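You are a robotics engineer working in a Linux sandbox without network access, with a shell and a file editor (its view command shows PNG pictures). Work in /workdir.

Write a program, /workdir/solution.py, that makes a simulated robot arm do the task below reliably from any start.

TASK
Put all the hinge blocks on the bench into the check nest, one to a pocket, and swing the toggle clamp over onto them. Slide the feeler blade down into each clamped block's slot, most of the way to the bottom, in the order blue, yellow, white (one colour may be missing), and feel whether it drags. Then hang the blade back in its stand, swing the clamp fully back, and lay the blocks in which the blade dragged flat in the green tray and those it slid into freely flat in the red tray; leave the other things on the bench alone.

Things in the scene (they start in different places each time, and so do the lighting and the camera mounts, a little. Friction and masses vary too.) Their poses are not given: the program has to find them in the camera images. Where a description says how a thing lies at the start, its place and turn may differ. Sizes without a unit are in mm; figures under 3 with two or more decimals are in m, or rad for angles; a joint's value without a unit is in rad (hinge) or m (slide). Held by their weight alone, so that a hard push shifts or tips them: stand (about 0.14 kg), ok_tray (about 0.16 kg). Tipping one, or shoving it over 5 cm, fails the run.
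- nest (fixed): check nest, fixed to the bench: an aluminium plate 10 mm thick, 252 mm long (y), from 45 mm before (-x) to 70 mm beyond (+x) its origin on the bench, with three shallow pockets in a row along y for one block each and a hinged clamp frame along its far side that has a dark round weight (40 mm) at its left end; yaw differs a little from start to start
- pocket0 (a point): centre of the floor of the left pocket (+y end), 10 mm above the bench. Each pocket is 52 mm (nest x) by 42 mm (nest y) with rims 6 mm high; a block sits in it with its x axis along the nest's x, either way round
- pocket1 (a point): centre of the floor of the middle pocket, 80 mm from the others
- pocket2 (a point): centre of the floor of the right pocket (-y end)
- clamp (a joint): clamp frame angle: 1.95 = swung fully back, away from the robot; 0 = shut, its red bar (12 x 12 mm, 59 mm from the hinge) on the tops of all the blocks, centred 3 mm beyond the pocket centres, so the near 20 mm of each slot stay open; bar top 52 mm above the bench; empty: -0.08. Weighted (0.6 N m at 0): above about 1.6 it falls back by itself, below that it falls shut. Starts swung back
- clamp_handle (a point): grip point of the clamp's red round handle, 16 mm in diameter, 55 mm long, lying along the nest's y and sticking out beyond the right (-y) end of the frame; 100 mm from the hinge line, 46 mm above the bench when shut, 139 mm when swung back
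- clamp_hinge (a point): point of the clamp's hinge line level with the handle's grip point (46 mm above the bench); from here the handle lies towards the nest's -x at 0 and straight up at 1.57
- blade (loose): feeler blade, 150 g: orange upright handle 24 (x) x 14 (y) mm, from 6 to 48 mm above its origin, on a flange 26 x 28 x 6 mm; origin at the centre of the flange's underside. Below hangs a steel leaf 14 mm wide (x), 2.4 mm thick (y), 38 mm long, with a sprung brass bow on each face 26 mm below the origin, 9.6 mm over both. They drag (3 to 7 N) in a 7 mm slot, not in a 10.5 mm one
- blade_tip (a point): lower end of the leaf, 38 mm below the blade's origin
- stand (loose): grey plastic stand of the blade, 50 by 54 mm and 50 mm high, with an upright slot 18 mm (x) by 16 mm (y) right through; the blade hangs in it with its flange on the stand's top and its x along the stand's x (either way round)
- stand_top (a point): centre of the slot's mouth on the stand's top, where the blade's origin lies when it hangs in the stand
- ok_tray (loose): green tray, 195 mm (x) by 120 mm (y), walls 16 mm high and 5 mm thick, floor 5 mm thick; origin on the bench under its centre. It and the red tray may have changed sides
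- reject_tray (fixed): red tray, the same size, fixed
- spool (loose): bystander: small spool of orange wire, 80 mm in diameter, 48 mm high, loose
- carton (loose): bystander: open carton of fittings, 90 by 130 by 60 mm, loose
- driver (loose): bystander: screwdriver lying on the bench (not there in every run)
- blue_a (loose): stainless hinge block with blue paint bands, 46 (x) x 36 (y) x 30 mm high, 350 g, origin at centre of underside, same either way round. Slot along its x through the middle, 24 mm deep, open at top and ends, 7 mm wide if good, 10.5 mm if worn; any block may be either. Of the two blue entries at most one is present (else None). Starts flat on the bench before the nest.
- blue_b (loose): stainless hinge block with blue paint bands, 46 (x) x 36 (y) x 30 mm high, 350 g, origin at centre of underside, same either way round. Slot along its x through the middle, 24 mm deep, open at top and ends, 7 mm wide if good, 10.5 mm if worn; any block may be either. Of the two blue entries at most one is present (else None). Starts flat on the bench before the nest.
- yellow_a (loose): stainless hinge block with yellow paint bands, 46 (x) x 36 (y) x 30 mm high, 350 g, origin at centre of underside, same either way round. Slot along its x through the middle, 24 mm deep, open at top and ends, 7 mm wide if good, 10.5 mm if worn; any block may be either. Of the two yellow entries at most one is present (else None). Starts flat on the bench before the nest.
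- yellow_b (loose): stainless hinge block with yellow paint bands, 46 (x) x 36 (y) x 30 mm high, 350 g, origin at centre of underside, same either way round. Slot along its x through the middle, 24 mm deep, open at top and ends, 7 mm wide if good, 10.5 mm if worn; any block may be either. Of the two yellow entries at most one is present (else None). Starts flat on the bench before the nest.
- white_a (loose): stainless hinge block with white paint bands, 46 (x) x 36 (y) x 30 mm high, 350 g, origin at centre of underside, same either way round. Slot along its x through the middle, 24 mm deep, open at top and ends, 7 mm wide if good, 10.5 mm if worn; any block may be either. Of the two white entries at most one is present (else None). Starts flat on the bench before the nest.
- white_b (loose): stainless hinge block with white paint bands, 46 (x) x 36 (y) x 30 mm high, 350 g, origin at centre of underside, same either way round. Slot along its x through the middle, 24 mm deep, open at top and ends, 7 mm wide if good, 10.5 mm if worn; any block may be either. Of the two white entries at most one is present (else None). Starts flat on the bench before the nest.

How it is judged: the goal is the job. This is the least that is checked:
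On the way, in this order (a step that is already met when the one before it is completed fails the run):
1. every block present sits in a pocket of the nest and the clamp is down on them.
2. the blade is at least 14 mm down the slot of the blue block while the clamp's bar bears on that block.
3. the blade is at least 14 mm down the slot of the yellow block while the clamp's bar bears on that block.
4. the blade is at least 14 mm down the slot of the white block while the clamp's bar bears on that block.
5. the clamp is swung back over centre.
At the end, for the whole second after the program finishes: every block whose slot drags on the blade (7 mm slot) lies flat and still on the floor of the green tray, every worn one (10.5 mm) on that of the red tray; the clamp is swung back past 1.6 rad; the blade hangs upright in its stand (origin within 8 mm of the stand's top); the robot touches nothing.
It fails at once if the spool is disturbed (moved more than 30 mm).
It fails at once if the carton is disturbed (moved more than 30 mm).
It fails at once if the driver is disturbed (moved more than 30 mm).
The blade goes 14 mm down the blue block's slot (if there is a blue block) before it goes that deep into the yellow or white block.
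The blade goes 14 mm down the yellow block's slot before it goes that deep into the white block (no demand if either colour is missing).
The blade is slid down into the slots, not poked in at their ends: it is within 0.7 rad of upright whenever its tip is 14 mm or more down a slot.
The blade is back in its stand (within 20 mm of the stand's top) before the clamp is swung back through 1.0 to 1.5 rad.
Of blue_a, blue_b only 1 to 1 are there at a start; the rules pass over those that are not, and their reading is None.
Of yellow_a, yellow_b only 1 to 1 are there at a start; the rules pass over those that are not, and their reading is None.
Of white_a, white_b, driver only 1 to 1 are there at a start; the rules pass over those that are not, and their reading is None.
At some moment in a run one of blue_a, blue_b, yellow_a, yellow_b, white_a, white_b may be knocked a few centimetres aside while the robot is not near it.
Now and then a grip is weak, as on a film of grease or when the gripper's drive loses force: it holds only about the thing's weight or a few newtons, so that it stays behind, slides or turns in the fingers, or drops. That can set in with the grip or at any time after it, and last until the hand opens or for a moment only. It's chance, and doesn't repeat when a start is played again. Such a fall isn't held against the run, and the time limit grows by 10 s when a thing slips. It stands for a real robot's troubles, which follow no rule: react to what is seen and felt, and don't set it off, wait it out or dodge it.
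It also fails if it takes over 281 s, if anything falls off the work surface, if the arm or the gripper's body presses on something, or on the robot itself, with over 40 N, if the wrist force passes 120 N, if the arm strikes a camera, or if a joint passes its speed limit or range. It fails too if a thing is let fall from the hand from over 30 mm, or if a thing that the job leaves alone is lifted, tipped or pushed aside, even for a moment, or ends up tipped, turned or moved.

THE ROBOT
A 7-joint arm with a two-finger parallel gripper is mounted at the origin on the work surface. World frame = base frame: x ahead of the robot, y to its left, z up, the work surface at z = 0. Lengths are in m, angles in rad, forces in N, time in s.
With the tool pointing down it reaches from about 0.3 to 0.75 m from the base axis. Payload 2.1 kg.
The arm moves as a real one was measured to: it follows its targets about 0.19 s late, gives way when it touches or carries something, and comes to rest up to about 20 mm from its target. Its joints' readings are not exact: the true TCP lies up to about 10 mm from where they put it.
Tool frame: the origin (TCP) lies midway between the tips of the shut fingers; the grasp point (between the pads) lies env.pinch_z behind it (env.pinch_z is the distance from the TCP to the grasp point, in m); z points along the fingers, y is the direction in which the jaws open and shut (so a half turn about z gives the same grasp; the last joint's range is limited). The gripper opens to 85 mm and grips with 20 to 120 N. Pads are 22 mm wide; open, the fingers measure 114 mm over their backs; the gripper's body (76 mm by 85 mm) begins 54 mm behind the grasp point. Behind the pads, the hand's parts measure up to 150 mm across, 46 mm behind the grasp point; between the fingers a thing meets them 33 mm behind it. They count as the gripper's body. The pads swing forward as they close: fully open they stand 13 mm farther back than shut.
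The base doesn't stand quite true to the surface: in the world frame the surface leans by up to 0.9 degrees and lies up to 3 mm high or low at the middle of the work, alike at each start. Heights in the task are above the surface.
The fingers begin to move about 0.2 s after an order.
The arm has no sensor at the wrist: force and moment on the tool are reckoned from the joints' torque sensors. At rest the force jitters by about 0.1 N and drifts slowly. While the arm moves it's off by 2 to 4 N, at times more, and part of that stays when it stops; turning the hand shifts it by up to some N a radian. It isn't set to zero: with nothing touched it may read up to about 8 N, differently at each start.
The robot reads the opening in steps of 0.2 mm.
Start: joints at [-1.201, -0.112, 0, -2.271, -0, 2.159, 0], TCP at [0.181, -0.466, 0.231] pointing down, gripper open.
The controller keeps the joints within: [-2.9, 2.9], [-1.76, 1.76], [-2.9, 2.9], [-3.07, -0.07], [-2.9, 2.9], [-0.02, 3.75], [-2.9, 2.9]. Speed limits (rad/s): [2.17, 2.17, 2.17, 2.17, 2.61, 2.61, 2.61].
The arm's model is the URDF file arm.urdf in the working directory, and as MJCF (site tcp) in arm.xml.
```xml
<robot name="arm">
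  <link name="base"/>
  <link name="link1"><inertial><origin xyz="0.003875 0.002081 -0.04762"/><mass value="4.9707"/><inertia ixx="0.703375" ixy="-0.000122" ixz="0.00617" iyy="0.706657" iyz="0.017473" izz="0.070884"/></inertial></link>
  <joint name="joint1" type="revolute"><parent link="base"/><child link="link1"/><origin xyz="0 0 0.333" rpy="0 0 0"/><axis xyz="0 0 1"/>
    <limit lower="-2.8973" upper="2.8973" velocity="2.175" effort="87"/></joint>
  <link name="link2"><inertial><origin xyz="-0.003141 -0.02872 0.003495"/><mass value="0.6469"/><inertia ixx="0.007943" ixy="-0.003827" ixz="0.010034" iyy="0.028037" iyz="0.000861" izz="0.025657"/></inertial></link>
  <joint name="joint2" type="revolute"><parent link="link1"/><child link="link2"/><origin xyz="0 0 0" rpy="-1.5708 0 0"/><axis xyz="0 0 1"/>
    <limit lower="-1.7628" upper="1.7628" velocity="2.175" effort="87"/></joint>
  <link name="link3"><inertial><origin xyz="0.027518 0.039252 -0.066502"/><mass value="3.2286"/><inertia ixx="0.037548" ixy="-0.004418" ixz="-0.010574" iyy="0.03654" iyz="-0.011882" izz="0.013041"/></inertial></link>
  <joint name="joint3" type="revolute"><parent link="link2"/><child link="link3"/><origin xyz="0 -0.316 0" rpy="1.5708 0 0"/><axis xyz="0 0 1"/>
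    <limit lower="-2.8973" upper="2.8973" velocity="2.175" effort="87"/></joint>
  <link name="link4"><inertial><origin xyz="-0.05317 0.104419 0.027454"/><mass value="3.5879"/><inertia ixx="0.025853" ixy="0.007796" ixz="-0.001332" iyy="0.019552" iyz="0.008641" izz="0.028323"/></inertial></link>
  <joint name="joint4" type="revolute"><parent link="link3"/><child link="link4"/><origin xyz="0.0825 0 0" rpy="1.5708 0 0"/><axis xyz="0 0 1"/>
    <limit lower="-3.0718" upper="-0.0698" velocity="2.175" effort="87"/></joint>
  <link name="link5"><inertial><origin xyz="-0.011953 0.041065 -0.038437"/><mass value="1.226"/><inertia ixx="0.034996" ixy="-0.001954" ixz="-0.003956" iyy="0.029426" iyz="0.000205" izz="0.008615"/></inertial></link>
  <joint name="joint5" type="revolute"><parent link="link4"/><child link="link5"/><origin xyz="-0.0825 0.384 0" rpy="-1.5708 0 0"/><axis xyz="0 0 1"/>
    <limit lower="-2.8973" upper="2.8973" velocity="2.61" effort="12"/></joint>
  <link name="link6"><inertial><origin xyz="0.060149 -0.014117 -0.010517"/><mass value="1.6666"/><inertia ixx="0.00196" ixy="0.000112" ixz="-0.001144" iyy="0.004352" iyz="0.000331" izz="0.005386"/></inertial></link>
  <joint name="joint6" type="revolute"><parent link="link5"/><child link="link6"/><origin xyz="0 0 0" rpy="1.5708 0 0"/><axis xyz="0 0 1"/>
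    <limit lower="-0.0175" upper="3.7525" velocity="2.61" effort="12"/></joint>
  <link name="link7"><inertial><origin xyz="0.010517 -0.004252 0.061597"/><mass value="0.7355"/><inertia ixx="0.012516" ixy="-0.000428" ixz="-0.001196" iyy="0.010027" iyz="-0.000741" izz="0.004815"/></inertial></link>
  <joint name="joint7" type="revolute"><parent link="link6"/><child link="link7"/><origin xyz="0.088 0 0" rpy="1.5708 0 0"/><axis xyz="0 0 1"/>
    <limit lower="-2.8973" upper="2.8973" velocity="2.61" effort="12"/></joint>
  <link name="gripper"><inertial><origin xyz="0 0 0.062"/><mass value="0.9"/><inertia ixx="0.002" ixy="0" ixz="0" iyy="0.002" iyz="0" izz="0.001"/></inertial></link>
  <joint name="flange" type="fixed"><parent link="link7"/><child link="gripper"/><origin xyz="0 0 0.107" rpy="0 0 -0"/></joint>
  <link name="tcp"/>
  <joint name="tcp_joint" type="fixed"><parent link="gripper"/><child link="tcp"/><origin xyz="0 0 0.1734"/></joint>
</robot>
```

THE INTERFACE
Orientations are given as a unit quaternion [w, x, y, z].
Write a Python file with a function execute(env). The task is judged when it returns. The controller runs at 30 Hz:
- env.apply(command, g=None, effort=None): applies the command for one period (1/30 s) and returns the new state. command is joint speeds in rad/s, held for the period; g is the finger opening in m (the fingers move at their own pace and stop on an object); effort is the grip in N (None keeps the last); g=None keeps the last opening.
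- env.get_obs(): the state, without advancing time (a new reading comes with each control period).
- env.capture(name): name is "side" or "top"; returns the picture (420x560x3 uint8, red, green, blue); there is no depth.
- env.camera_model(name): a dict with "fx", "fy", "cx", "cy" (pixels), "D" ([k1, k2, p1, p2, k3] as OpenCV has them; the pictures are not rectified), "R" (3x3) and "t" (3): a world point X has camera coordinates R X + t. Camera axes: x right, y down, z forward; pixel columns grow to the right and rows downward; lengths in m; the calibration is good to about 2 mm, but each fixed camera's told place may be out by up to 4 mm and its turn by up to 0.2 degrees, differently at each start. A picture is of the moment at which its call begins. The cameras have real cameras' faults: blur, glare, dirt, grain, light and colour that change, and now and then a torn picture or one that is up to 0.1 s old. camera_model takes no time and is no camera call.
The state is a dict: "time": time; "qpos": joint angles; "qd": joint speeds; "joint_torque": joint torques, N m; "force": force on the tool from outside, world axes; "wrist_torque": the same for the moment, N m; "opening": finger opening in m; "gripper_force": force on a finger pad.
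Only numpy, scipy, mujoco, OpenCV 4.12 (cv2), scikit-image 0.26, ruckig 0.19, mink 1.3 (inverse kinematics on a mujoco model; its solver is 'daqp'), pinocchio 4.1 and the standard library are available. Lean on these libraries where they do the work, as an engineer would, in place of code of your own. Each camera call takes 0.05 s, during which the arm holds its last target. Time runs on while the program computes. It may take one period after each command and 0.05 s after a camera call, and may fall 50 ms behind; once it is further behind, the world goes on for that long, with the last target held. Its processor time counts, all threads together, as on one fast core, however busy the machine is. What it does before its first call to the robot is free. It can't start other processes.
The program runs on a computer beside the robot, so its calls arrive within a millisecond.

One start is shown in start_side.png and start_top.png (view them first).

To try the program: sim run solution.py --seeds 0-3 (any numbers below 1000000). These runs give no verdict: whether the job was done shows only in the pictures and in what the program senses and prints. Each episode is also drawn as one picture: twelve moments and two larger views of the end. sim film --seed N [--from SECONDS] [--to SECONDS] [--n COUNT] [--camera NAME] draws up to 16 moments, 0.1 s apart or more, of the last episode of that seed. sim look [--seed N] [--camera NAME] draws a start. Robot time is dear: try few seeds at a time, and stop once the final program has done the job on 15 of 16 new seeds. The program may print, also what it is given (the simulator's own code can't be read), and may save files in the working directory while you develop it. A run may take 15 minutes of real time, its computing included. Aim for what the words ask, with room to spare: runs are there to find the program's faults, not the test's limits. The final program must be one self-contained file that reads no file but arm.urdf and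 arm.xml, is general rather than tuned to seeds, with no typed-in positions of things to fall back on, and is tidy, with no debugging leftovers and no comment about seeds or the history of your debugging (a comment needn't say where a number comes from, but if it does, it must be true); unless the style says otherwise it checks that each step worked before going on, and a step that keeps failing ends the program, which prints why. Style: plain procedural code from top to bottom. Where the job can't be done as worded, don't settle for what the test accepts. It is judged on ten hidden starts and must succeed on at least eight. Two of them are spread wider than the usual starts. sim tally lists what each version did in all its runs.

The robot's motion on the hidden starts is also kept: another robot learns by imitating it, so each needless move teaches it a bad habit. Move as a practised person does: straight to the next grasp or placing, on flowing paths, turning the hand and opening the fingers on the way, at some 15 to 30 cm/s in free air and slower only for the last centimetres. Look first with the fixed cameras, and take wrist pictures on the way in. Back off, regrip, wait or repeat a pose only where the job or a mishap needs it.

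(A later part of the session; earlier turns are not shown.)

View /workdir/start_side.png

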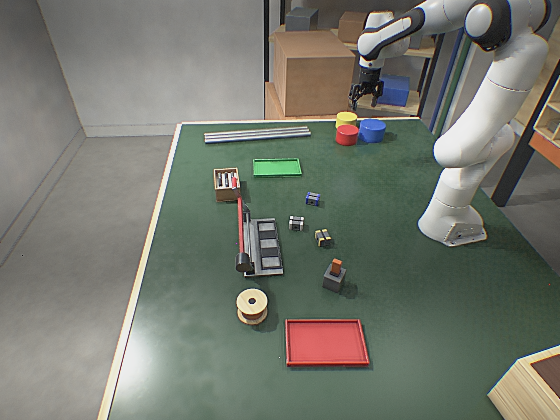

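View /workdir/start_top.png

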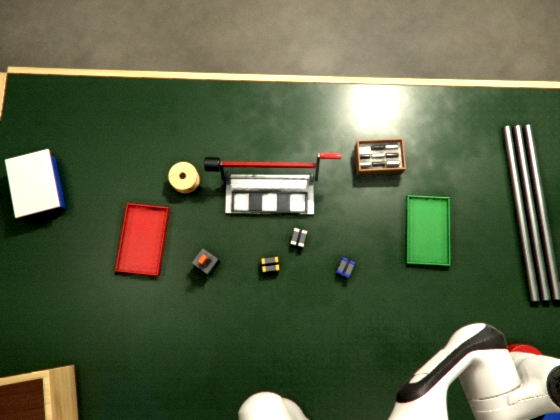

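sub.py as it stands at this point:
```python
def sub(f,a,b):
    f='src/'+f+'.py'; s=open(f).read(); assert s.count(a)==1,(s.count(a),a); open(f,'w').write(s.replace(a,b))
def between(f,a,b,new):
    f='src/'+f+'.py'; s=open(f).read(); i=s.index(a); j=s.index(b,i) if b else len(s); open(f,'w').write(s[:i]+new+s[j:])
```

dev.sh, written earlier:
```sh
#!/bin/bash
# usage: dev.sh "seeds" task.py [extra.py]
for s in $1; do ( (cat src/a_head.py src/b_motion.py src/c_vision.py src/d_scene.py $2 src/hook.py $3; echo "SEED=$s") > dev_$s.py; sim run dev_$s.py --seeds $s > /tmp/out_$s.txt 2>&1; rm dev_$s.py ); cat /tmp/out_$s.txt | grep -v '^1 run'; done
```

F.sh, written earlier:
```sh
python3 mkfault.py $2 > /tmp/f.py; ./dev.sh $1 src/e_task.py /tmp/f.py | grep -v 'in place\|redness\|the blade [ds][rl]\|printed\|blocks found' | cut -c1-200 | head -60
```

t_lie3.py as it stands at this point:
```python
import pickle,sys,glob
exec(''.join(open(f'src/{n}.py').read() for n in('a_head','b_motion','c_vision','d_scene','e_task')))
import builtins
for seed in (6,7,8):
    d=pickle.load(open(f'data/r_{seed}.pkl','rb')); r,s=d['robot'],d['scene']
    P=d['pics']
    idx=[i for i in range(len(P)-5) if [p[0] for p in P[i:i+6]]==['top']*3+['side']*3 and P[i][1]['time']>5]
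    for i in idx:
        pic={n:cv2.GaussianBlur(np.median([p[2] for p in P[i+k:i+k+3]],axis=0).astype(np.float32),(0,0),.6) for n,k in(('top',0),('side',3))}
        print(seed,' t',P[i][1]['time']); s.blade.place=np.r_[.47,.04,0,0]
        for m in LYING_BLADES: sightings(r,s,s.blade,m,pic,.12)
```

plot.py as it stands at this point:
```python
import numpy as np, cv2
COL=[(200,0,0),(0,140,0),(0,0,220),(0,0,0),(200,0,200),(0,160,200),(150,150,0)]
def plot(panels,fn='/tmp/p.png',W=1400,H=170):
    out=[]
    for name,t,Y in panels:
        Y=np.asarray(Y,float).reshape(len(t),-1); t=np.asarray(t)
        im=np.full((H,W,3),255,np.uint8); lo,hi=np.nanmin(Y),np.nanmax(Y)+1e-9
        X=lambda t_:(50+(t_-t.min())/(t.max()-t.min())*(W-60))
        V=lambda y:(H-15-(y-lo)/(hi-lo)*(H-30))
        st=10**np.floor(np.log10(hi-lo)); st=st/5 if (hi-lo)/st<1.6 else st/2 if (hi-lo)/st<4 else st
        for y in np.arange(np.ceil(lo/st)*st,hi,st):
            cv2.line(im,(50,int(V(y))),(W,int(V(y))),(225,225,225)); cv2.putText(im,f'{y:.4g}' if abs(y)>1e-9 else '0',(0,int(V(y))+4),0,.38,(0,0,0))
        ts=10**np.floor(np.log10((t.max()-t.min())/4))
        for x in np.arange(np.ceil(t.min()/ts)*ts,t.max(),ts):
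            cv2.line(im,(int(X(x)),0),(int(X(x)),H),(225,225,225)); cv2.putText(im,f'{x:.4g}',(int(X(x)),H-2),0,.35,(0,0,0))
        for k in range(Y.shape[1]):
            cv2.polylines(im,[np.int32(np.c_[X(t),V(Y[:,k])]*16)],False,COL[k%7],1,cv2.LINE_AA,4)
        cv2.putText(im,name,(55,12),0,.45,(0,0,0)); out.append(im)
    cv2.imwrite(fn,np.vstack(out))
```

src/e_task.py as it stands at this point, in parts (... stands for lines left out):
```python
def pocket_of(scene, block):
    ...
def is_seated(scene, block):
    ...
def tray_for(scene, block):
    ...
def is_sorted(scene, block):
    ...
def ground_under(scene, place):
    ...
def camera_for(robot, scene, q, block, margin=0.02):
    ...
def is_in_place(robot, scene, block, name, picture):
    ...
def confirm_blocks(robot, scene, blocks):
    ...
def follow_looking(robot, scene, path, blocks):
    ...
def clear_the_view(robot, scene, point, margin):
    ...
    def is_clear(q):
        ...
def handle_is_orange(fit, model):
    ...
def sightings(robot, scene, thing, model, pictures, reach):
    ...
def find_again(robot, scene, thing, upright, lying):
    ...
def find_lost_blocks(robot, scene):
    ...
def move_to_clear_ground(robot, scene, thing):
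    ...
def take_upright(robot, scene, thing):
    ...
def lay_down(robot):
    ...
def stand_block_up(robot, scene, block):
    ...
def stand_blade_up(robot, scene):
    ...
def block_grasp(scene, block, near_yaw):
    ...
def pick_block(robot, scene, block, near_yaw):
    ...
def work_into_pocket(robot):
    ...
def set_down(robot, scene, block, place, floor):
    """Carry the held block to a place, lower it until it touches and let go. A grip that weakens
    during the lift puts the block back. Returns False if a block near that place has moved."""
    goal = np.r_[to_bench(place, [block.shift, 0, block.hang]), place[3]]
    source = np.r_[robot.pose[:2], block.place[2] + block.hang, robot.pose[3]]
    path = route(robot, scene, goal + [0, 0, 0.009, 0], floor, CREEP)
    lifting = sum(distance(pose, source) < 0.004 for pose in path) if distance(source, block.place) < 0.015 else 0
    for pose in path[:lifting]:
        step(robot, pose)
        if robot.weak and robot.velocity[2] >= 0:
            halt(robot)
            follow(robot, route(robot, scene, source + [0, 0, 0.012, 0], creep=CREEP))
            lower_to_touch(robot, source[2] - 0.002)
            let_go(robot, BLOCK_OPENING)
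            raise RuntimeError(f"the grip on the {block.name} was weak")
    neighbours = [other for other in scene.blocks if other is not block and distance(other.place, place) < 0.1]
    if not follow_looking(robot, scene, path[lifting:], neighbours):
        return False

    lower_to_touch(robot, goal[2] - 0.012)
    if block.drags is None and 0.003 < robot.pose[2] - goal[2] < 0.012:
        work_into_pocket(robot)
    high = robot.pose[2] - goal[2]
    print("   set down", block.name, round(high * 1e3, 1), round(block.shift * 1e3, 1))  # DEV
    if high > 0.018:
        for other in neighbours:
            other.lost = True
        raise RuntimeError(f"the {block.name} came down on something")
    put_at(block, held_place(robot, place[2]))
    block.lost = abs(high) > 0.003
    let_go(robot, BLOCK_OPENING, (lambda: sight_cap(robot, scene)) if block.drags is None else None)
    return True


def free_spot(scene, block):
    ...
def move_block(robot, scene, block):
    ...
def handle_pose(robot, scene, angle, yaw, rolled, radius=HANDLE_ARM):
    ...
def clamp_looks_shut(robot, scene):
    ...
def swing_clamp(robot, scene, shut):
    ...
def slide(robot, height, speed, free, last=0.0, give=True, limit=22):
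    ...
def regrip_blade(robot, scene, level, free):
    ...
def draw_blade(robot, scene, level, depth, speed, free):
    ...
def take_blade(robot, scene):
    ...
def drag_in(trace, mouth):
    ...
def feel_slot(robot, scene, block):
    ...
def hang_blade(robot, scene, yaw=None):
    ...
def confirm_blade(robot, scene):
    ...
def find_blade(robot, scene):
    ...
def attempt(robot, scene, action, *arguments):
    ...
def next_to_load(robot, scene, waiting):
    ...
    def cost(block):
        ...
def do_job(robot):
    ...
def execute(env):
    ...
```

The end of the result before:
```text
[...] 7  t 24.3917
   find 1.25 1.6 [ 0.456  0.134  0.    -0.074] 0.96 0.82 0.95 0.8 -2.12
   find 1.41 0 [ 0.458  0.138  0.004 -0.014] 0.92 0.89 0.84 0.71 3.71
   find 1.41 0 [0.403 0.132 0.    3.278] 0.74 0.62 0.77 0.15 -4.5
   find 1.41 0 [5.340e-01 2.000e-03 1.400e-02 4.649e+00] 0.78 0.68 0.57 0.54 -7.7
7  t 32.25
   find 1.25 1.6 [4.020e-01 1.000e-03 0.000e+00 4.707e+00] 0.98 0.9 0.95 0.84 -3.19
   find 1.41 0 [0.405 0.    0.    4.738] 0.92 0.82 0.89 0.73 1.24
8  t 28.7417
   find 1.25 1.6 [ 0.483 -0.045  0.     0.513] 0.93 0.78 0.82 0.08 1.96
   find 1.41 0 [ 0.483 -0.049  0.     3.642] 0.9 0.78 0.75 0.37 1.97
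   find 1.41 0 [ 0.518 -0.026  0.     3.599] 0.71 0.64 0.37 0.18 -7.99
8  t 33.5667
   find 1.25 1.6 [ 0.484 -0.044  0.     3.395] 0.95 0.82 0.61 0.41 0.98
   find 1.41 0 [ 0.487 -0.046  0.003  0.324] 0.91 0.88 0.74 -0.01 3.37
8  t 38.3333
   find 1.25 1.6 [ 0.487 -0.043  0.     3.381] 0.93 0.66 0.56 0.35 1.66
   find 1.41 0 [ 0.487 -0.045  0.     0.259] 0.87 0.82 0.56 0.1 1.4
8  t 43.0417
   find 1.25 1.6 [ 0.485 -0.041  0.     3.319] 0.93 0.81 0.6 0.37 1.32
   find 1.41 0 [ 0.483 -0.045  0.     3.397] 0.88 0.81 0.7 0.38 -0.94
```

```bash
cd /workdir; export OMP_NUM_THREADS=1; bash F.sh 8 blade:1:4.5; cat > /tmp/off.py <<'E'
_pocket_of=pocket_of
_set_down=set_down
_k=[0]
def set_down(robot,scene,block,place,floor):
    if block.drags is None and _k[0]<3:
        place=np.r_[to_bench(place,[(.0045,0,-.004)[_k[0]],(0,.0045,-.004)[_k[0]],0]),place[3]]; _k[0]+=1
    return _set_down(robot,scene,block,place,floor)
_w=work_into_pocket
def work_into_pocket(r): print('work'); _w(r)
E
./dev.sh 9 src/e_task.py /tmp/off.py | grep -v redness | cut -c1-170; bash F.sh 10 block:3:2.0,block:5:1.8
```

```text
seed 8: ran (87.53 s, 2.37 s of it while the program computed)
  peaks (forces smoothed over 0.04 s; joint_speed as a share of its limit): {'wrist_N': 11.12, 'joint_speed': 0.61}
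    [6.9]    set down blue block -0.3 0.8
    [12.4]    set down yellow block -0.5 -0.3
    [17.5]    clamp 0.1017 [-1.1  1.5 -0.2  0.4  0.1  1.9]
    [24.9]    drag blue block -0.39 0.019 1.2
    [25.4] FAULT ['blade', '1', '4.5'] [0.542 0.007 0.136 0.069 0.    0.   ]
    [28.8]    find 1.25 1.6 [ 0.467 -0.004  0.004  0.1  ] 0.97 0.79 0.91 -0.23 4.17
    [28.8]    find 1.41 0 [ 0.47  -0.008  0.     0.156] 0.94 0.87 0.93 -0.15 1.28
    [28.8] the blade has fallen over
    [36.8]    find 1.25 1.6 [ 0.399 -0.031  0.     4.612] 0.96 0.91 0.94 0.85 -1.46
    [36.8]    find 1.41 0 [ 0.401 -0.033  0.     4.659] 0.91 0.91 0.9 0.69 1.08
    [36.8]    find 1.41 0 [0.4   0.02  0.004 1.639] 0.65 0.63 0.75 -0.05 3.74
    [46.3]    hung [-0.7  0.1 37.9  0. ]
    [47.4]    hung [-1.6  0.  38.2  0. ]
    [48.9]    hung [-0.6 -0.7 37.8  0. ]
    [50.3]    hung [-1.3 -0.6 38.1  0. ]
    [51.8]    hung [-0.3 -0.8 38.1  0. ]
    [53.3]    hung [-0.9 -0.9 38.4  0. ]
    [55.6]    hung [-0.9 -0.4  0.9  0. ]
    [65.4]    drag yellow block 7.29 0.0189 13.7
    [68.2]    hung [-0.7 -0.3 -0.1  0. ]
    [71.1]    blade? side [ -5.   -0.8   0.  -82.9] 0.89 0.51 168.98454524279074 145.91964860811945 125.3268041621152
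    [73.3]    clamp 0.1006 [ 0.1 -2.4 -0.2 -0.1 -3.3  1.4]
    [78.9]    set down yellow block -0.2 0.5
    [84.6]    set down blue block -0.1 0.1
    [86.0] done
    weak: [(25.6, 'blade', 0)]
seed 8 drawn, picture: /workdir/pics/film_64_8.png
seed 9: ran (100.26 s, 5.78 s of it while the program computed)
  peaks (forces smoothed over 0.04 s; joint_speed as a share of its limit): {'wrist_N': 10.27, 'joint_speed': 0.69}
  printed:
    [0.0] blocks found: blue, yellow, white
    [6.7]    set down white block -0.2 0.8
    [8.6] work
    [10.5]    set down white block 5.8 0.4
    [12.6]    find 0.0 0 [ 0.612 -0.076  0.014  0.032] 0.85 0.7 0.92 0.74 4.06
    [12.6]    find 0.0 0 [ 0.618 -0.098  0.017  0.086] 0.84 0.66 0.9 0.27 3.0
    [12.6]    find 1.57 0 [ 0.612 -0.095  0.044  3.288] 0.82 0.7 0.97 0.19 30.0
    [12.6]    find 1.57 0 [ 0.599 -0.076  0.014  0.083] 0.7 0.83 0.74 0.17 2.33
    [12.6]    find 1.57 0 [ 0.593 -0.095  0.033  6.088] 0.61 0.7 0.98 -0.1 18.52
    [12.6]    find 1.57 1.6 [ 0.635 -0.053  0.014  5.686] 0.87 0.62 0.68 0.25 18.93
    [12.6]    find 3.14 0 [ 0.614 -0.078  0.01   0.021] 0.68 0.56 0.92 0.73 2.37
    [14.8]    in place? white block side [ 1.4  0.2  0.  28.2] 0.93 0.74
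    [17.1] work
    [19.0]    set down white block 3.5 1.2
    [21.2]    find 0.0 0 [ 0.619 -0.099  0.019  0.092] 0.84 0.58 0.85 0.25 5.26
    [21.2]    find 1.57 0 [ 0.601 -0.098  0.041  3.241] 0.6 0.85 0.86 0.14 27.3
    [21.2]    find 1.57 0 [ 0.64  -0.056  0.031  5.94 ] 0.94 0.74 0.72 -0.04 16.82
    [21.2]    find 1.57 1.6 [ 0.598 -0.045  0.028  6.168] 0.56 0.59 0.74 0.52 14.29
    [21.2]    find 1.57 1.6 [ 0.63  -0.054  0.034  5.695] 0.85 0.62 0.82 0.42 20.11
    [21.2] the white block has fallen over
    [25.3] the fingers did not close properly on the white block
    [28.0]    find 0.0 0 [ 0.613 -0.077  0.014  0.06 ] 0.87 0.62 0.95 0.86 -1.41
    [28.0]    find 0.0 0 [ 0.619 -0.099  0.019  0.083] 0.8 0.6 0.85 0.25 4.99
    [28.0]    find 1.57 0 [ 0.602 -0.097  0.043  3.254] 0.59 0.81 0.97 0.17 29.34
    [28.0]    find 1.57 0 [ 0.641 -0.057  0.03   5.992] 0.87 0.8 0.83 0.04 15.83
    [28.0]    find 1.57 1.6 [ 0.629 -0.054  0.033  5.658] 0.78 0.61 0.82 0.39 19.02
    [28.0]    find 1.57 1.6 [ 0.598 -0.046  0.028  6.182] 0.56 0.57 0.8 0.52 13.79
    [30.2]    in place? white block side [ 2.5  1.1  0.  20.7] 0.95 0.86
    [32.0] work
    [33.9]    set down white block 8.9 1.0
    [36.0]    find 0.0 0 [ 0.616 -0.076  0.012  0.056] 0.84 0.64 0.92 0.85 2.47
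    [36.0]    find 0.0 0 [ 0.619 -0.101  0.022  0.052] 0.73 0.8 0.89 0.01 7.78
    [36.0]    find 1.57 0 [ 0.644 -0.057  0.014  5.923] 0.9 0.75 0.55 0.17 2.2
    [36.0]    find 1.57 1.6 [ 0.635 -0.054  0.014  5.675] 0.82 0.61 0.7 0.24 12.24
    [38.2]    in place? white block side [  0.8  -0.3   0.  -18.3] 0.93 0.86
    [40.4]    set down white block 2.6 1.2
    [41.9]    in place? blue block side [-0.1 -1.   0.  18.9] 0.91 0.92
    [45.2]    set down blue block 0.0 1.0
    [46.4]    in place? yellow block side [-0.7  0.6  0.   7.7] 0.94 0.88
    [48.2]    in place? blue block side [-0.4  1.7  0.  -3.8] 0.9 0.88
    [48.2]    in place? white block top [-2.5  2.7  0.   7.9] 0.9 0.94
    [49.5]    set down yellow block 0.0 -0.3
    [52.1]    in place? blue block top [ -0.3   0.6   0.  -17.5] 0.88 0.93
    [52.1]    in place? yellow block side [-0.3  1.5  0.   3. ] 0.93 0.82
    [52.1]    in place? white block side [-2.2  3.2  0.  -4. ] 0.87 0.81
    [54.8]    clamp 0.1006 [ 0.1  1.7 -0.1  0.5 -0.4 -2.6]
    [62.3]    drag blue block -0.74 0.0186 1.0
    [62.3] blue block: the blade slides freely
    [65.7]    drag yellow block 9.35 0.0187 14.1
    [65.7] yellow block: the blade drags
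    [69.1]    drag white block 6.15 0.0194 12.2
    [69.1] white block: the blade drags
    [72.3]    hung [-0.3 -0.1 -0.2  0. ]
    [75.2]    blade? side [-0.3  0.6 -0.   0.5] 0.96 0.73 184.758920547148 130.69824732449504 92.39505587270945
    [77.4]    clamp 0.1009 [ 0.7 -2.6  0.3 -0.3  2.  -3.6]
    [79.4]    in place? white block side [-2.3  3.1  0.  -8.3] 0.87 0.81
    [83.7]    set down white block 0.0 0.3
    [85.2]    in place? blue block top [ -0.5   0.1   0.  -22.1] 0.72 0.91
    [89.7]    set down blue block -0.1 0.0
    [91.6]    in place? yellow block side [-0.1  1.9  0.  -3.8] 0.94 0.81
    [94.5]    in place? white block side [-3.5 -0.1  0.  -9.9] 0.92 0.87
    [95.5]    set down yellow block 3.2 0.5
    [97.7]    find 0.0 0 [0.468 0.397 0.005 0.109] 0.86 0.65 0.86 0.84 0.15
    [97.7]    find 1.57 0 [0.467 0.393 0.005 3.143] 0.82 0.68 0.53 -0.06 5.27
    [97.7]    in place? blue block top [ 0.7  1.1  0.  -9.5] 0.95 0.88
    [97.7]    in place? yellow block top [-0.1 -0.1  0.  -4.8] 0.85 0.64
    [97.7]    in place? white block top [-2.5 -0.7  0.  -8.3] 0.89 0.65
    [97.7] done
    weak: [(31.7, 'white block', 42), (93.1, 'yellow block', 32)]
seed 9 drawn, picture: /workdir/pics/film_65_9.png
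seed 10: ran (55.19 s, 0.99 s of it while the program computed)
  peaks (forces smoothed over 0.04 s; joint_speed as a share of its limit): {'wrist_N': 11.15, 'joint_speed': 0.58}
    [6.8]    set down yellow block -0.4 0.7
    [11.1]    set down blue block -0.4 1.0
    [16.4]    clamp 0.1002 [ 0.5  0.8 -0.3  0.7  0.2 -2.3]
    [20.4] taking a fresh grip on the blade
    [26.1]    drag blue block -0.93 0.0187 1.5
    [29.6]    drag yellow block 6.8 0.0196 12.8
    [33.0]    hung [-0.5  0.5 -0.2  0. ]
    [36.4]    blade? side [ -1.1   2.8   0.  -20.1] 0.92 0.8 153.35888755467934 100.39497022602468 76.17259918281654
    [38.6]    clamp 0.1006 [ 0.1 -2.3  0.1  0.5  2.9 -2.3]
    [43.7] FAULT ['block', '3', '2.0'] [ 0.42  -0.343  0.023  0.065  0.     0.   ]
    [44.1]    set down yellow block 4.8 0.1
    [46.0]    find 0.0 0 [ 0.419 -0.34   0.005  0.045] 0.94 0.9 0.91 0.83 0.24
    [52.4]    set down blue block -0.4 -0.0
    [53.8] done
    weak: [(20.4, 'blade', 25), (43.9, 'yellow block', 0)]
seed 10 drawn, picture: /workdir/pics/film_66_10.png
```

```bash
cd /workdir; export OMP_NUM_THREADS=1; cat > t_w.py <<'E'
import pickle,sys
exec(''.join(open(f'src/{n}.py').read() for n in('a_head','b_motion','c_vision','d_scene','e_task')))
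import matplotlib; matplotlib.use('Agg'); import matplotlib.pyplot as plt
d=pickle.load(open(f'data/r_{sys.argv[1]}.pkl','rb')); r,s=d['robot'],d['scene']
T=[float(x) for x in sys.argv[2:]]
fig,ax=plt.subplots(3,len(T),figsize=(6*len(T),9),squeeze=False)
for j,t0 in enumerate(T):
    L=[l for l in d['log'] if t0-1<l['time']<t0+3]; t=[l['time'] for l in L]
    P=np.array([to_local(s.nest.place,forward(l['qpos'])[0]) for l in L])*1e3; R=np.array([to_local(s.nest.place,forward(l['ref'])[0]) for l in L])*1e3
    y0=80*round(P[30,1]/80); P[:,1]-=y0; R[:,1]-=y0
    for k in (0,1): ax[0,j].plot(t,P[:,k],'rg'[k]); ax[0,j].plot(t,R[:,k],'rg'[k]+'--')
    ax[1,j].plot(t,P[:,2]); ax[1,j].plot(t,R[:,2],'--'); F=np.array([l['force'] for l in L]); ax[2,j].plot(t,F-F[5])
    for a in ax[:,j]: a.grid()
plt.tight_layout(); plt.savefig('/tmp/p.png',dpi=80)
E
python3 t_w.py 9 8.6 17.1 32 || head -30 show.py
```

View /tmp/p.png

```text
import sys,pickle,numpy as np
exec(open('src/a_head.py').read())
from plot import plot
s=sys.argv[1]; a,b=(float(sys.argv[2]),float(sys.argv[3])) if len(sys.argv)>2 else (0,999)
L=[l for l in pickle.load(open(f'data/r_{s}.pkl','rb'))['log'] if a<=l['time']<=b]; g=lambda k:np.array([l[k] for l in L]); t=g('time')
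P=np.array([forward(q)[0] for q in g('qpos')]); Pr=np.array([forward(q)[0] for q in g('ref')])
plot([('z',t,np.c_[P[:,2],Pr[:,2]]*1e3),('speed',t,np.linalg.norm(np.gradient(P,t,axis=0),axis=1)),('err',t,((P-Pr)*1e3).clip(-6,6)),('F',t,g('force')),('open',t,np.c_[g('opening')*1e3,g('gripper_force')]),('I',t,g('integ')),('cmd',t,g('cmd'))])
Traceback (most recent call last):
  File "/workdir/t_w.py", line 3, in <module>
    import matplotlib; matplotlib.use('Agg'); import matplotlib.pyplot as plt
    ^^^^^^^^^^^^^^^^^
ModuleNotFoundError: No module named 'matplotlib'
```

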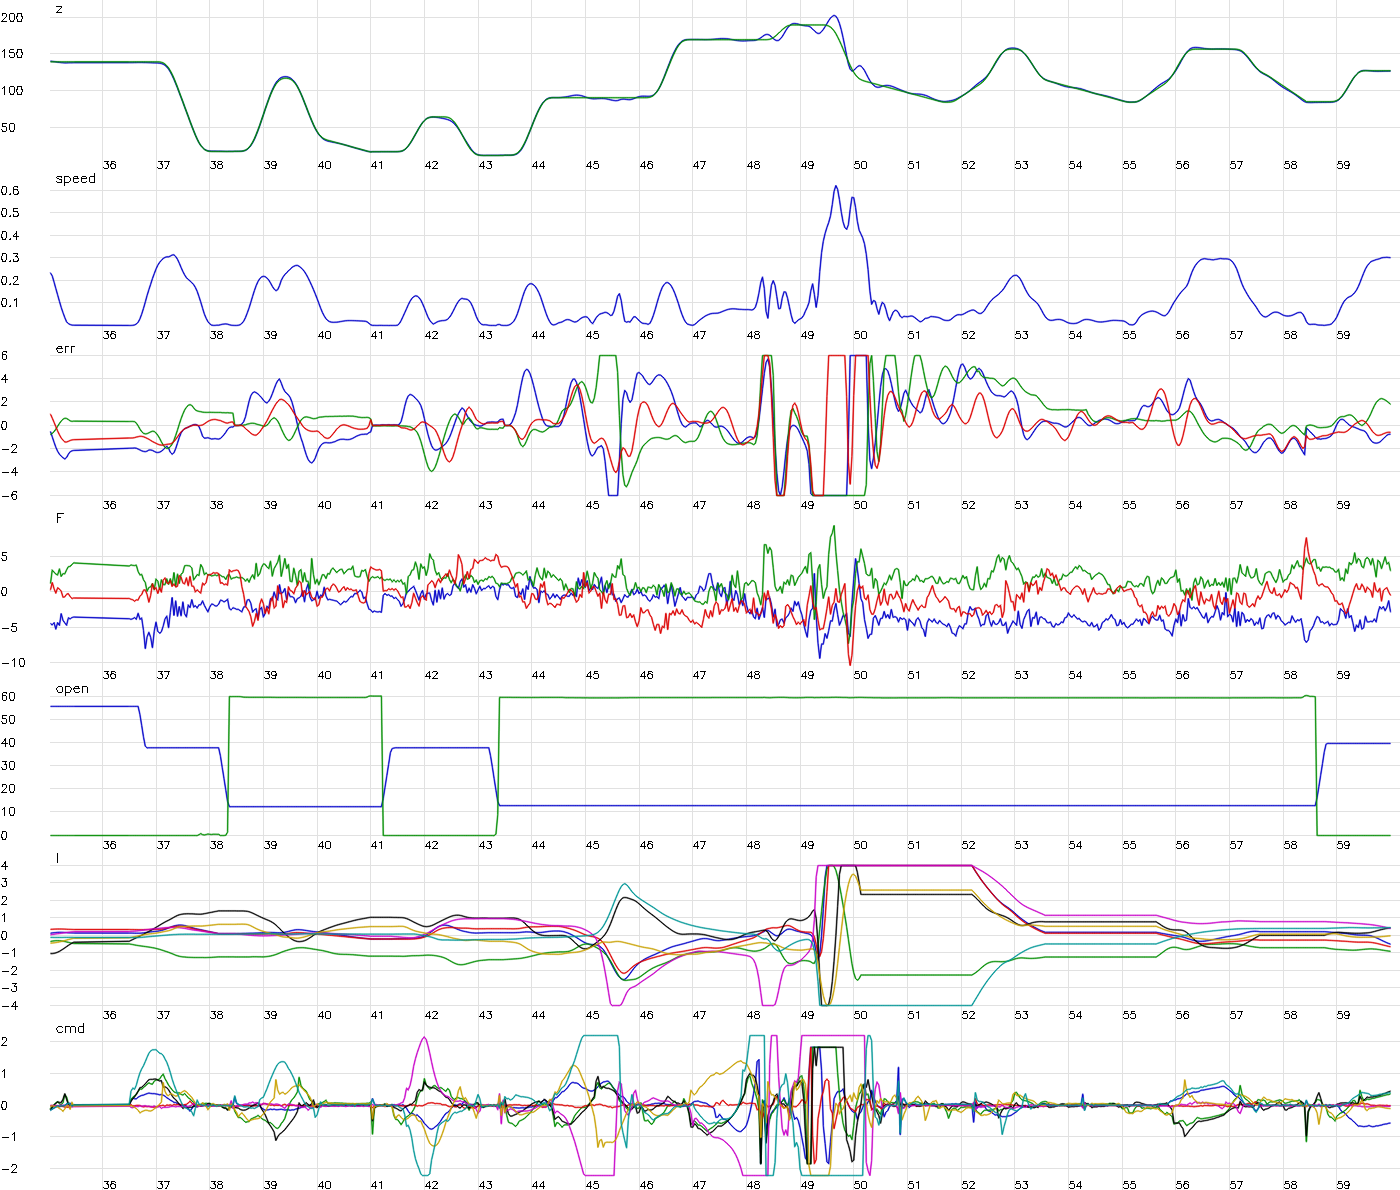

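```bash
cd /workdir; export OMP_NUM_THREADS=1; cat > t_w.py <<'E'
import pickle,sys
exec(''.join(open(f'src/{n}.py').read() for n in('a_head','b_motion','c_vision','d_scene','e_task')))
from plot import plot
d=pickle.load(open(f'data/r_{sys.argv[1]}.pkl','rb')); r,s=d['robot'],d['scene']
rows=[]
for t0 in [float(x) for x in sys.argv[2:]]:
    L=[l for l in d['log'] if t0-.5<l['time']<t0+2.5]; t=np.array([l['time'] for l in L])
    P=np.array([to_local(s.nest.place,forward(l['qpos'])[0]) for l in L])*1e3; R=np.array([to_local(s.nest.place,forward(l['ref'])[0]) for l in L])*1e3
    y0=80*round(P[30,1]/80); P[:,1]-=y0; R[:,1]-=y0
    F=np.array([l['force'] for l in L])
    rows+=[('x y rx ry',t,np.c_[P[:,:2],R[:,:2]]),('z',t,np.c_[P[:,2],R[:,2]]),('F',t,F-F[2])]
plot(rows)
E
python3 t_w.py 9 8.6 17.1
```

View /tmp/p.png

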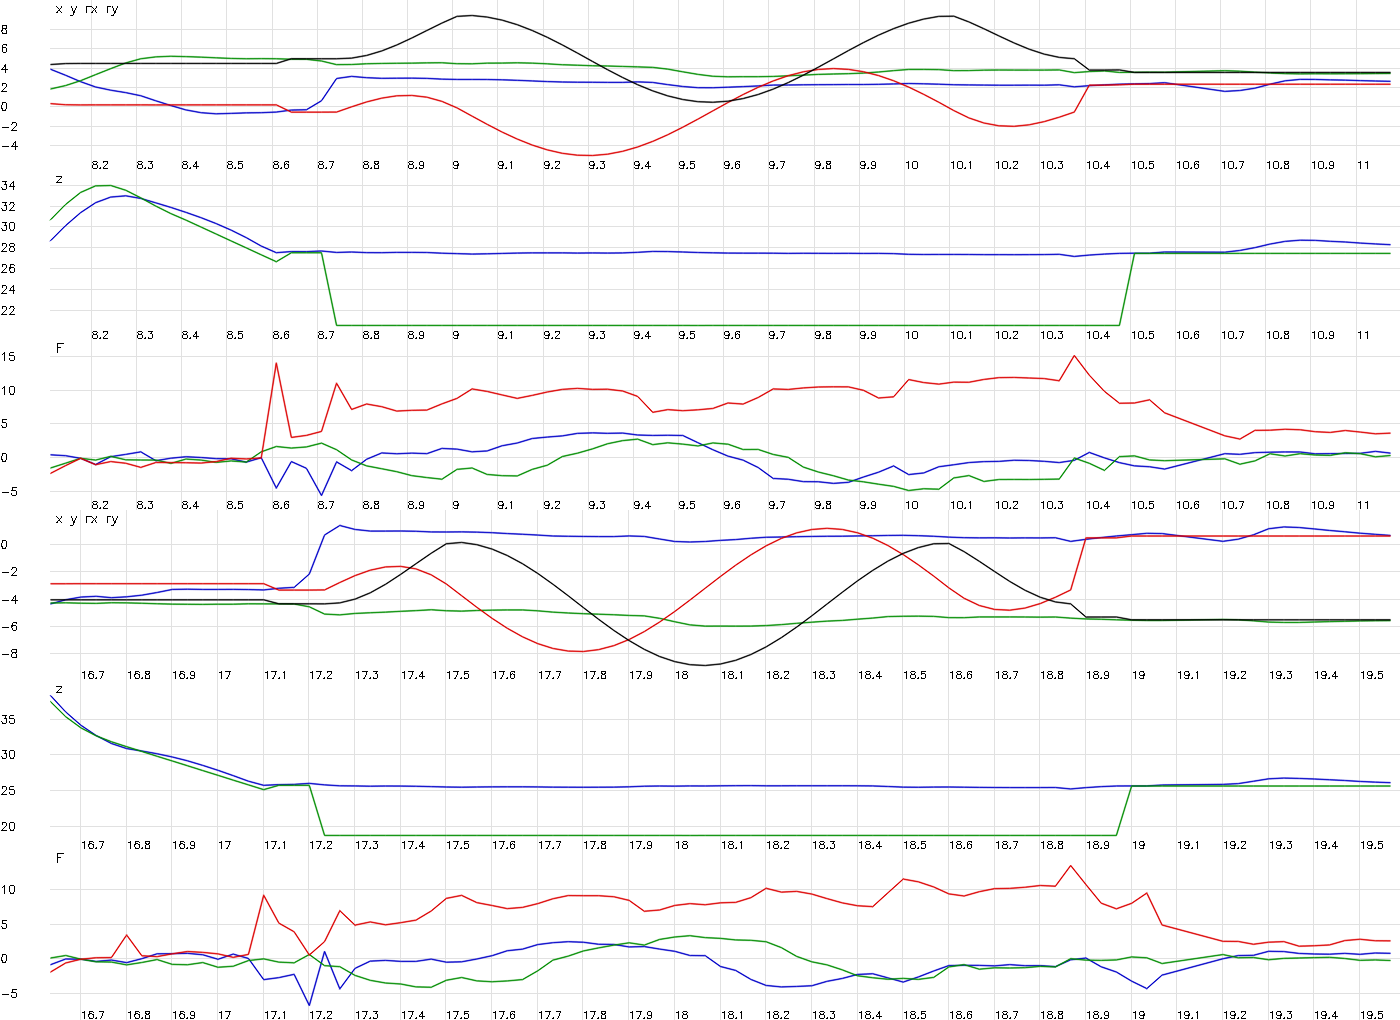

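```bash
cd /workdir; export OMP_NUM_THREADS=1; python3 - <<'E'
from sub import *
between('e_task','def work_into_pocket','def set_down','''def hop_into_pocket(robot, goal):
    """Try a block that has come down on the pocket's rim a little to each side, until it goes in."""
    for x, y in ((1, 1), (1, -1), (-1, -1), (-1, 1), (0, 0)):
        lift(robot, 0.004)
        above = np.r_[to_bench(goal, [0.0026 * x, 0.0026 * y, 0.011]), robot.pose[3:]]
        follow(robot, np.linspace(robot.pose, above, 9)[1:])
        hold(robot, 0.2)
        lower_to_touch(robot, goal[2] - 0.012)
        print("   hop", x, y, ((robot.pose[:4] - goal) * 1e3).round(1))  # DEV
        if robot.pose[2] - goal[2] < 0.003:
            return


''')
sub('e_task','''    if block.drags is None and 0.003 < robot.pose[2] - goal[2] < 0.012:
        work_into_pocket(robot)
''','''    if block.drags is None and 0.003 < robot.pose[2] - goal[2] < 0.012 and not robot.weak:
        hop_into_pocket(robot, goal)
''')
E
cat > /tmp/off.py <<'E'
_set_down=set_down
_k=[0]
def set_down(robot,scene,block,place,floor):
    if block.drags is None and _k[0]<3:
        place=np.r_[to_bench(place,[(.0052,0,-.0042)[_k[0]],(0,.0045,-.0042)[_k[0]],0]),place[3]]; _k[0]+=1
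        ok=_set_down(robot,scene,block,place,floor); print(to_local(pocket_of(scene,block),block.place[:3])*1e3); return ok
    return _set_down(robot,scene,block,place,floor)
E
./dev.sh 9 src/e_task.py /tmp/off.py | grep -v redness | cut -c1-170
```

```text
seed 9: ran (139.05 s, 12.15 s of it while the program computed)
  peaks (forces smoothed over 0.04 s; joint_speed as a share of its limit): {'wrist_N': 15.66, 'joint_speed': 0.68}
  printed:
    [0.0] blocks found: blue, yellow, white
    [7.6]    hop 1 1 [ 1.9  3.3  5.7 -0. ]
    [8.8]    hop 1 -1 [ 1.9 -2.4  5.7 -0. ]
    [10.2]    hop -1 -1 [-3.3 -2.4 -0.2 -0. ]
    [10.2]    set down white block -0.2 0.8
    [10.5] [ 1.54759086 -1.98256388  0.        ]
    [11.7]    in place? blue block side [-0.1 -1.   0.  19.5] 0.91 0.92
    [15.9]    hop 1 1 [1.3 3.2 6.  0. ]
    [17.1]    hop 1 -1 [ 1.9 -2.5  5.4  0. ]
    [18.3]    hop -1 -1 [-2.7 -3.2  5.4  0. ]
    [19.5]    hop -1 1 [-4.1  2.9  5.9  0. ]
    [20.6]    hop 0 0 [-2.1 -0.5  5.9  0. ]
    [20.6]    set down blue block 5.9 0.7
    [21.0] [-2.04507669  4.19312211  0.        ]
    [22.9]    find 0.0 0 [0.601 0.081 0.01  0.06 ] 0.87 0.93 0.85 0.78 2.02
    [24.2]    in place? yellow block side [-0.6  0.6  0.   7.7] 0.93 0.88
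    [25.9]    in place? blue block side [-0.2 -2.   0.  12.9] 0.83 0.75
    [25.9]    in place? white block top [-1.2  2.2  0.  -6.6] 0.89 0.93
    [28.4]    hop 1 1 [ 1.9  2.4 -0.3  0. ]
    [28.4]    set down yellow block -0.3 -0.3
    [28.8] [-2.24910164 -1.89057342  0.        ]
    [31.1]    in place? blue block top [ 0.1 -0.   0.  -5.8] 0.86 0.95
    [31.1]    in place? yellow block side [-0.3  1.5  0.  -8. ] 0.94 0.83
    [31.1]    in place? white block side [-0.4  1.1  0.   0.1] 0.92 0.84
    [33.4]    clamp 0.1005 [ 0.6  1.9  7.9  0.5 -0.2 -3.7]
    [33.8] the clamp stopped short: a block stands proud
    [34.4]    blade? side [-0.1  0.3  0.   7.9] 0.96 0.72 182.35582367613782 129.82796399877452 92.25366170806079
    [36.6]    clamp 0.0908 [-5.3 -2.6 -7.6 -0.2  1.2  1.4]
    [37.2]    find 0.0 0 [0.601 0.081 0.01  0.063] 0.87 0.95 0.85 0.76 1.88
    [37.2]    find 0.0 0 [ 0.612 -0.001  0.01   0.074] 0.65 0.57 0.93 0.18 1.52
    [37.2]    find 0.0 0 [ 0.605 -0.001  0.01   0.073] 0.82 0.57 0.93 0.17 -0.49
    [40.0]    find 0.0 0 [ 0.605 -0.001  0.01   0.088] 0.75 0.82 0.93 0.83 -0.26
    [40.0]    find 1.57 0 [0.592 0.002 0.014 0.122] 0.83 0.88 0.48 0.31 3.14
    [40.0]    find 1.57 0 [ 0.598 -0.077  0.014  0.07 ] 0.78 0.85 0.64 -0.2 15.43
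    [40.0]    find 1.57 0 [0.641 0.033 0.014 0.029] 0.68 0.9 0.37 0.25 13.24
    [42.1]    find 0.0 0 [ 0.613 -0.098  0.019  0.082] 0.74 0.76 0.88 0.04 5.42
    [42.1]    find 0.0 0 [ 0.614 -0.077  0.01   0.072] 0.76 0.75 0.88 0.8 0.3
    [42.1]    find 1.57 0 [ 0.607 -0.094  0.043  3.316] 0.63 0.79 0.96 0.29 28.7
    [42.1]    find 1.57 0 [ 0.645 -0.049  0.014  6.017] 0.74 0.71 0.63 0.12 25.28
    [42.1]    find 1.57 0 [ 0.597 -0.073  0.014  0.076] 0.76 0.84 0.56 0.1 2.82
    [45.5]    in place? blue block top [ 0.3  0.1  0.  -8.8] 0.86 0.94
    [45.5]    in place? yellow block side [  0.2   0.2   0.  -23.3] 0.93 0.83
    [45.5]    in place? white block side [ -2.8   0.5   0.  -14.6] 0.88 0.8
    [47.7]    clamp 0.1004 [ 0.6  1.9  7.7  1.1  0.5 -3.2]
    [48.1] the clamp stopped short: a block stands proud
    [48.7]    blade? side [-0.1  0.3  0.   7.2] 0.96 0.72 182.58857123471117 130.20291946773025 92.77361953446801
    [50.9]    clamp 0.0909 [-5.2 -3.1 -7.5 -0.2  1.5  1.2]
    [51.5]    find 0.0 0 [0.601 0.081 0.01  0.058] 0.88 0.94 0.84 0.76 1.77
    [51.5]    find 0.0 0 [ 0.612 -0.001  0.01   0.072] 0.66 0.58 0.93 0.18 1.43
    [51.5]    find 0.0 0 [ 0.605 -0.001  0.01   0.069] 0.83 0.6 0.93 0.18 -0.53
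    [54.3]    find 0.0 0 [ 0.606 -0.001  0.01   0.085] 0.75 0.82 0.93 0.83 -0.24
    [54.3]    find 0.0 0 [ 0.61  -0.074  0.014  0.052] 0.8 0.65 0.85 0.59 -2.24
    [54.3]    find 1.57 0 [0.593 0.002 0.014 0.124] 0.82 0.87 0.5 0.29 3.43
    [54.3]    find 1.57 0 [ 0.597 -0.074  0.014  0.078] 0.75 0.86 0.68 0.07 4.7
    [54.3]    find 1.57 0 [0.64  0.04  0.014 0.041] 0.62 0.92 0.65 0.39 18.79
    [56.6]    find 0.0 0 [ 0.609 -0.074  0.014  0.058] 0.8 0.72 0.86 0.79 -2.38
    [56.6]    find 0.0 0 [ 0.614 -0.099  0.021  0.083] 0.81 0.79 0.9 -0.06 6.58
    [56.6]    find 1.57 0 [ 0.595 -0.097  0.038  3.145] 0.6 0.89 0.98 0.15 23.91
    [56.6]    find 1.57 0 [ 0.645 -0.049  0.014  6.046] 0.91 0.77 0.63 0.12 25.38
    [56.6]    find 1.57 0 [ 0.612 -0.094  0.043  3.331] 0.7 0.83 0.96 0.28 28.97
    [59.3]    in place? white block side [ 1.5  2.3  0.  -1.1] 0.88 0.81
    [61.4] the white block slipped out of the fingers
    [64.0]    find 0.0 0 [ 0.612 -0.076  0.012  0.042] 0.83 0.65 0.91 0.85 2.47
    [64.0]    find 0.0 0 [ 0.618 -0.098  0.021  0.073] 0.77 0.61 0.89 0.17 7.12
    [64.0]    find 1.57 0 [ 0.609 -0.096  0.041  3.299] 0.75 0.76 0.81 0.13 27.09
    [64.0]    find 1.57 0 [ 0.64  -0.056  0.029  5.931] 0.91 0.71 0.78 0.01 15.26
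    [64.0]    find 1.57 1.6 [ 0.627 -0.053  0.036  5.619] 0.8 0.64 0.81 0.37 22.13
    [66.3]    in place? white block side [ 1.4 -0.7  0.  -1.8] 0.89 0.85
    [68.3]    set down white block 2.6 1.3
    [70.8]    in place? blue block top [ 0.2  0.1  0.  -0.2] 0.84 0.94
    [70.8]    in place? yellow block side [  0.2   0.2   0.  -19.2] 0.93 0.83
    [70.8]    in place? white block side [ 2.5  1.5  0.  -0.1] 0.91 0.84
    [73.0]    clamp 0.1006 [ 0.4  1.9  7.8  1.   0.1 -3.4]
    [73.4] the clamp stopped short: a block stands proud
    [74.0]    blade? side [-0.1  0.3  0.   8.1] 0.96 0.72 181.01077336892266 127.91868323798913 91.00978030598007
    [76.2]    clamp 0.091 [-5.1 -2.5 -7.6 -0.3  0.6  1.2]
    [76.9]    find 0.0 0 [0.601 0.081 0.01  0.059] 0.86 0.94 0.84 0.77 1.74
    [76.9]    find 0.0 0 [ 0.612 -0.     0.01   0.078] 0.66 0.58 0.93 0.18 1.3
    [76.9]    find 0.0 0 [ 0.605 -0.001  0.01   0.074] 0.83 0.6 0.93 0.17 -0.43
    [79.7]    find 0.0 0 [ 0.605 -0.001  0.01   0.088] 0.74 0.82 0.93 0.82 -0.31
    [79.7]    find 0.0 0 [ 0.617 -0.079  0.01   0.065] 0.85 0.69 0.91 0.6 -0.47
    [79.7]    find 1.57 0 [0.592 0.002 0.014 0.118] 0.82 0.88 0.46 0.26 4.06
    [79.7]    find 1.57 0 [0.636 0.036 0.031 0.045] 0.56 0.91 0.71 0.41 16.79
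    [79.7]    find 1.57 0 [ 0.594 -0.074  0.031  0.09 ] 0.79 0.87 0.77 -0.22 16.67
    [81.9]    find 0.0 0 [ 0.618 -0.079  0.01   0.071] 0.88 0.74 0.91 0.83 -3.99
    [81.9]    find 1.57 0 [ 0.645 -0.058  0.014  5.904] 0.96 0.67 0.62 -0.01 15.13
    [81.9]    find 1.57 0 [ 0.619 -0.073  0.019  3.255] 0.89 0.64 0.78 -0.04 5.42
    [81.9]    find 1.57 1.6 [ 0.628 -0.052  0.034  5.59 ] 0.73 0.65 0.8 0.43 19.65
    [84.6]    in place? white block side [-2.6  0.8  0.  -0.4] 0.91 0.84
    [87.8]    hop 1 1 [1.3 2.8 5.5 0. ]
    [89.3]    hop 1 -1 [ 2.  -2.5 -0.3  0. ]
    [89.3]    set down white block -0.3 1.0
    [91.9]    in place? blue block top [0.2 0.1 0.  0.2] 0.84 0.94
    [91.9]    in place? yellow block side [  0.3   0.2   0.  -23.4] 0.93 0.83
    [91.9]    in place? white block side [-2.7  1.4  0.   0.8] 0.92 0.87
    [94.1]    clamp 0.1006 [ 0.4  1.6  7.8  0.3 -0.  -3.6]
    [94.5] the clamp stopped short: a block stands proud
    [95.1]    blade? side [-0.1  0.3  0.   7.5] 0.96 0.72 181.06899169490785 128.08667238911084 91.09880494702593
    [97.3]    clamp 0.0908 [-5.2 -2.  -7.7 -0.2  0.4  1.4]
    [98.0]    find 0.0 0 [0.601 0.081 0.01  0.054] 0.87 0.94 0.84 0.78 1.81
    [98.0]    find 0.0 0 [ 0.612 -0.001  0.012  0.07 ] 0.66 0.58 0.93 0.18 -2.46
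    [98.0]    find 0.0 0 [ 0.605 -0.001  0.01   0.07 ] 0.82 0.59 0.93 0.17 -0.26
    [100.8]    find 0.0 0 [ 0.605 -0.001  0.01   0.088] 0.75 0.82 0.93 0.83 -0.22
    [100.8]    find 0.0 0 [ 0.611 -0.078  0.012  0.041] 0.87 0.56 0.92 0.63 2.46
    [100.8]    find 1.57 0 [0.593 0.002 0.014 0.13 ] 0.83 0.88 0.38 0.23 4.98
    [100.8]    find 1.57 0 [ 0.598 -0.077  0.018  0.072] 0.82 0.86 0.71 0.07 3.72
    [100.8]    find 1.57 0 [0.639 0.047 0.014 0.056] 0.77 0.9 0.65 0.42 25.4
    [100.8]    find 1.57 0 [ 0.645 -0.041  0.014 -0.019] 0.67 0.87 0.62 0.41 15.19
    [103.2]    find 1.57 0 [ 0.601 -0.098  0.043  3.261] 0.61 0.8 0.96 0.13 28.97
    [103.2]    find 1.57 0 [ 0.641 -0.058  0.028  5.947] 0.81 0.72 0.78 0.04 14.28
    [103.2]    find 1.57 0 [ 0.617 -0.076  0.018  3.243] 0.91 0.6 0.71 0.06 4.21
    [103.2]    find 1.57 1.6 [ 0.626 -0.056  0.036  5.53 ] 0.74 0.63 0.82 0.32 21.96
    [103.2] the white block has fallen over
    [107.3] the fingers did not close properly on the white block
    [110.0]    find 0.0 0 [ 0.611 -0.078  0.014  0.04 ] 0.88 0.62 0.93 0.86 -1.65
    [110.0]    find 0.0 0 [ 0.617 -0.1    0.019  0.056] 0.78 0.59 0.87 0.21 4.95
    [110.0]    find 1.57 0 [ 0.593 -0.098  0.036  6.186] 0.65 0.81 0.98 -0.07 22.0
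    [110.0]    find 1.57 0 [ 0.64  -0.057  0.029  5.99 ] 0.84 0.74 0.78 0.04 14.93
    [110.0]    find 1.57 0 [ 0.618 -0.099  0.014  3.241] 0.84 0.67 0.67 0.07 27.53
    [110.0]    find 1.57 1.6 [ 0.627 -0.054  0.035  5.588] 0.7 0.65 0.8 0.38 21.08
    [112.4]    in place? white block side [ 2.1  1.3  0.  25.3] 0.94 0.87
    [115.5]    hop 1 1 [2.4 2.6 9.8 0. ]
    [116.4]    hop 1 -1 [ 1.2 -2.2  9.6  0. ]
    [117.7]    hop -1 -1 [-3.1 -2.5  3.9  0. ]
    [118.9]    hop -1 1 [-3.2  2.7  9.6  0. ]
    [120.1]    hop 0 0 [-1.5  0.2  3.9  0. ]
    [120.1]    set down white block 3.9 1.0
    [122.4]    find 0.0 0 [ 0.617 -0.1    0.023  0.05 ] 0.83 0.81 0.91 -0.05 8.71
    [122.4]    find 0.0 0 [ 0.618 -0.079  0.01   0.039] 0.88 0.74 0.9 0.84 -4.3
    [122.4]    find 1.57 0 [ 0.644 -0.055  0.014  5.931] 0.86 0.74 0.62 -0.06 17.04
    [122.4]    find 1.57 0 [ 0.619 -0.073  0.019  3.219] 0.92 0.61 0.76 -0.03 5.12
    [122.4]    find 1.57 1.6 [ 0.627 -0.053  0.032  5.536] 0.63 0.62 0.79 0.42 18.5
    [124.5]    in place? white block side [-3.1  0.2  0.  19.3] 0.88 0.84
    [127.7]    hop 1 1 [1.5 2.9 5.3 0. ]
    [129.2]    hop 1 -1 [ 1.4 -2.5 -0.5  0. ]
    [129.2]    set down white block -0.5 0.7
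    [131.7]    in place? blue block top [-0.1  0.   0.  12.5] 0.86 0.94
    [131.7]    in place? yellow block side [  0.3   0.1   0.  -24. ] 0.93 0.83
    [131.7]    in place? white block side [-2.7  1.3  0.  15.5] 0.93 0.87
    [133.9]    clamp 0.1006 [ 0.4  1.7  7.8  1.4  0.7 -3.3]
    [134.3] the clamp stopped short: a block stands proud
    [134.9]    blade? side [-0.1  0.3  0.   8.2] 0.96 0.72 182.3391875872504 129.8167272389072 92.45435458451216
    [137.2]    clamp 0.0908 [-5.2 -2.3 -7.7 -0.2  0.8  1.6]
    [137.5] stopped: the blocks would not stay in their pockets
    weak: [(60.6, 'white block', 36)]
seed 9 drawn, picture: /workdir/pics/film_67_9.png
```

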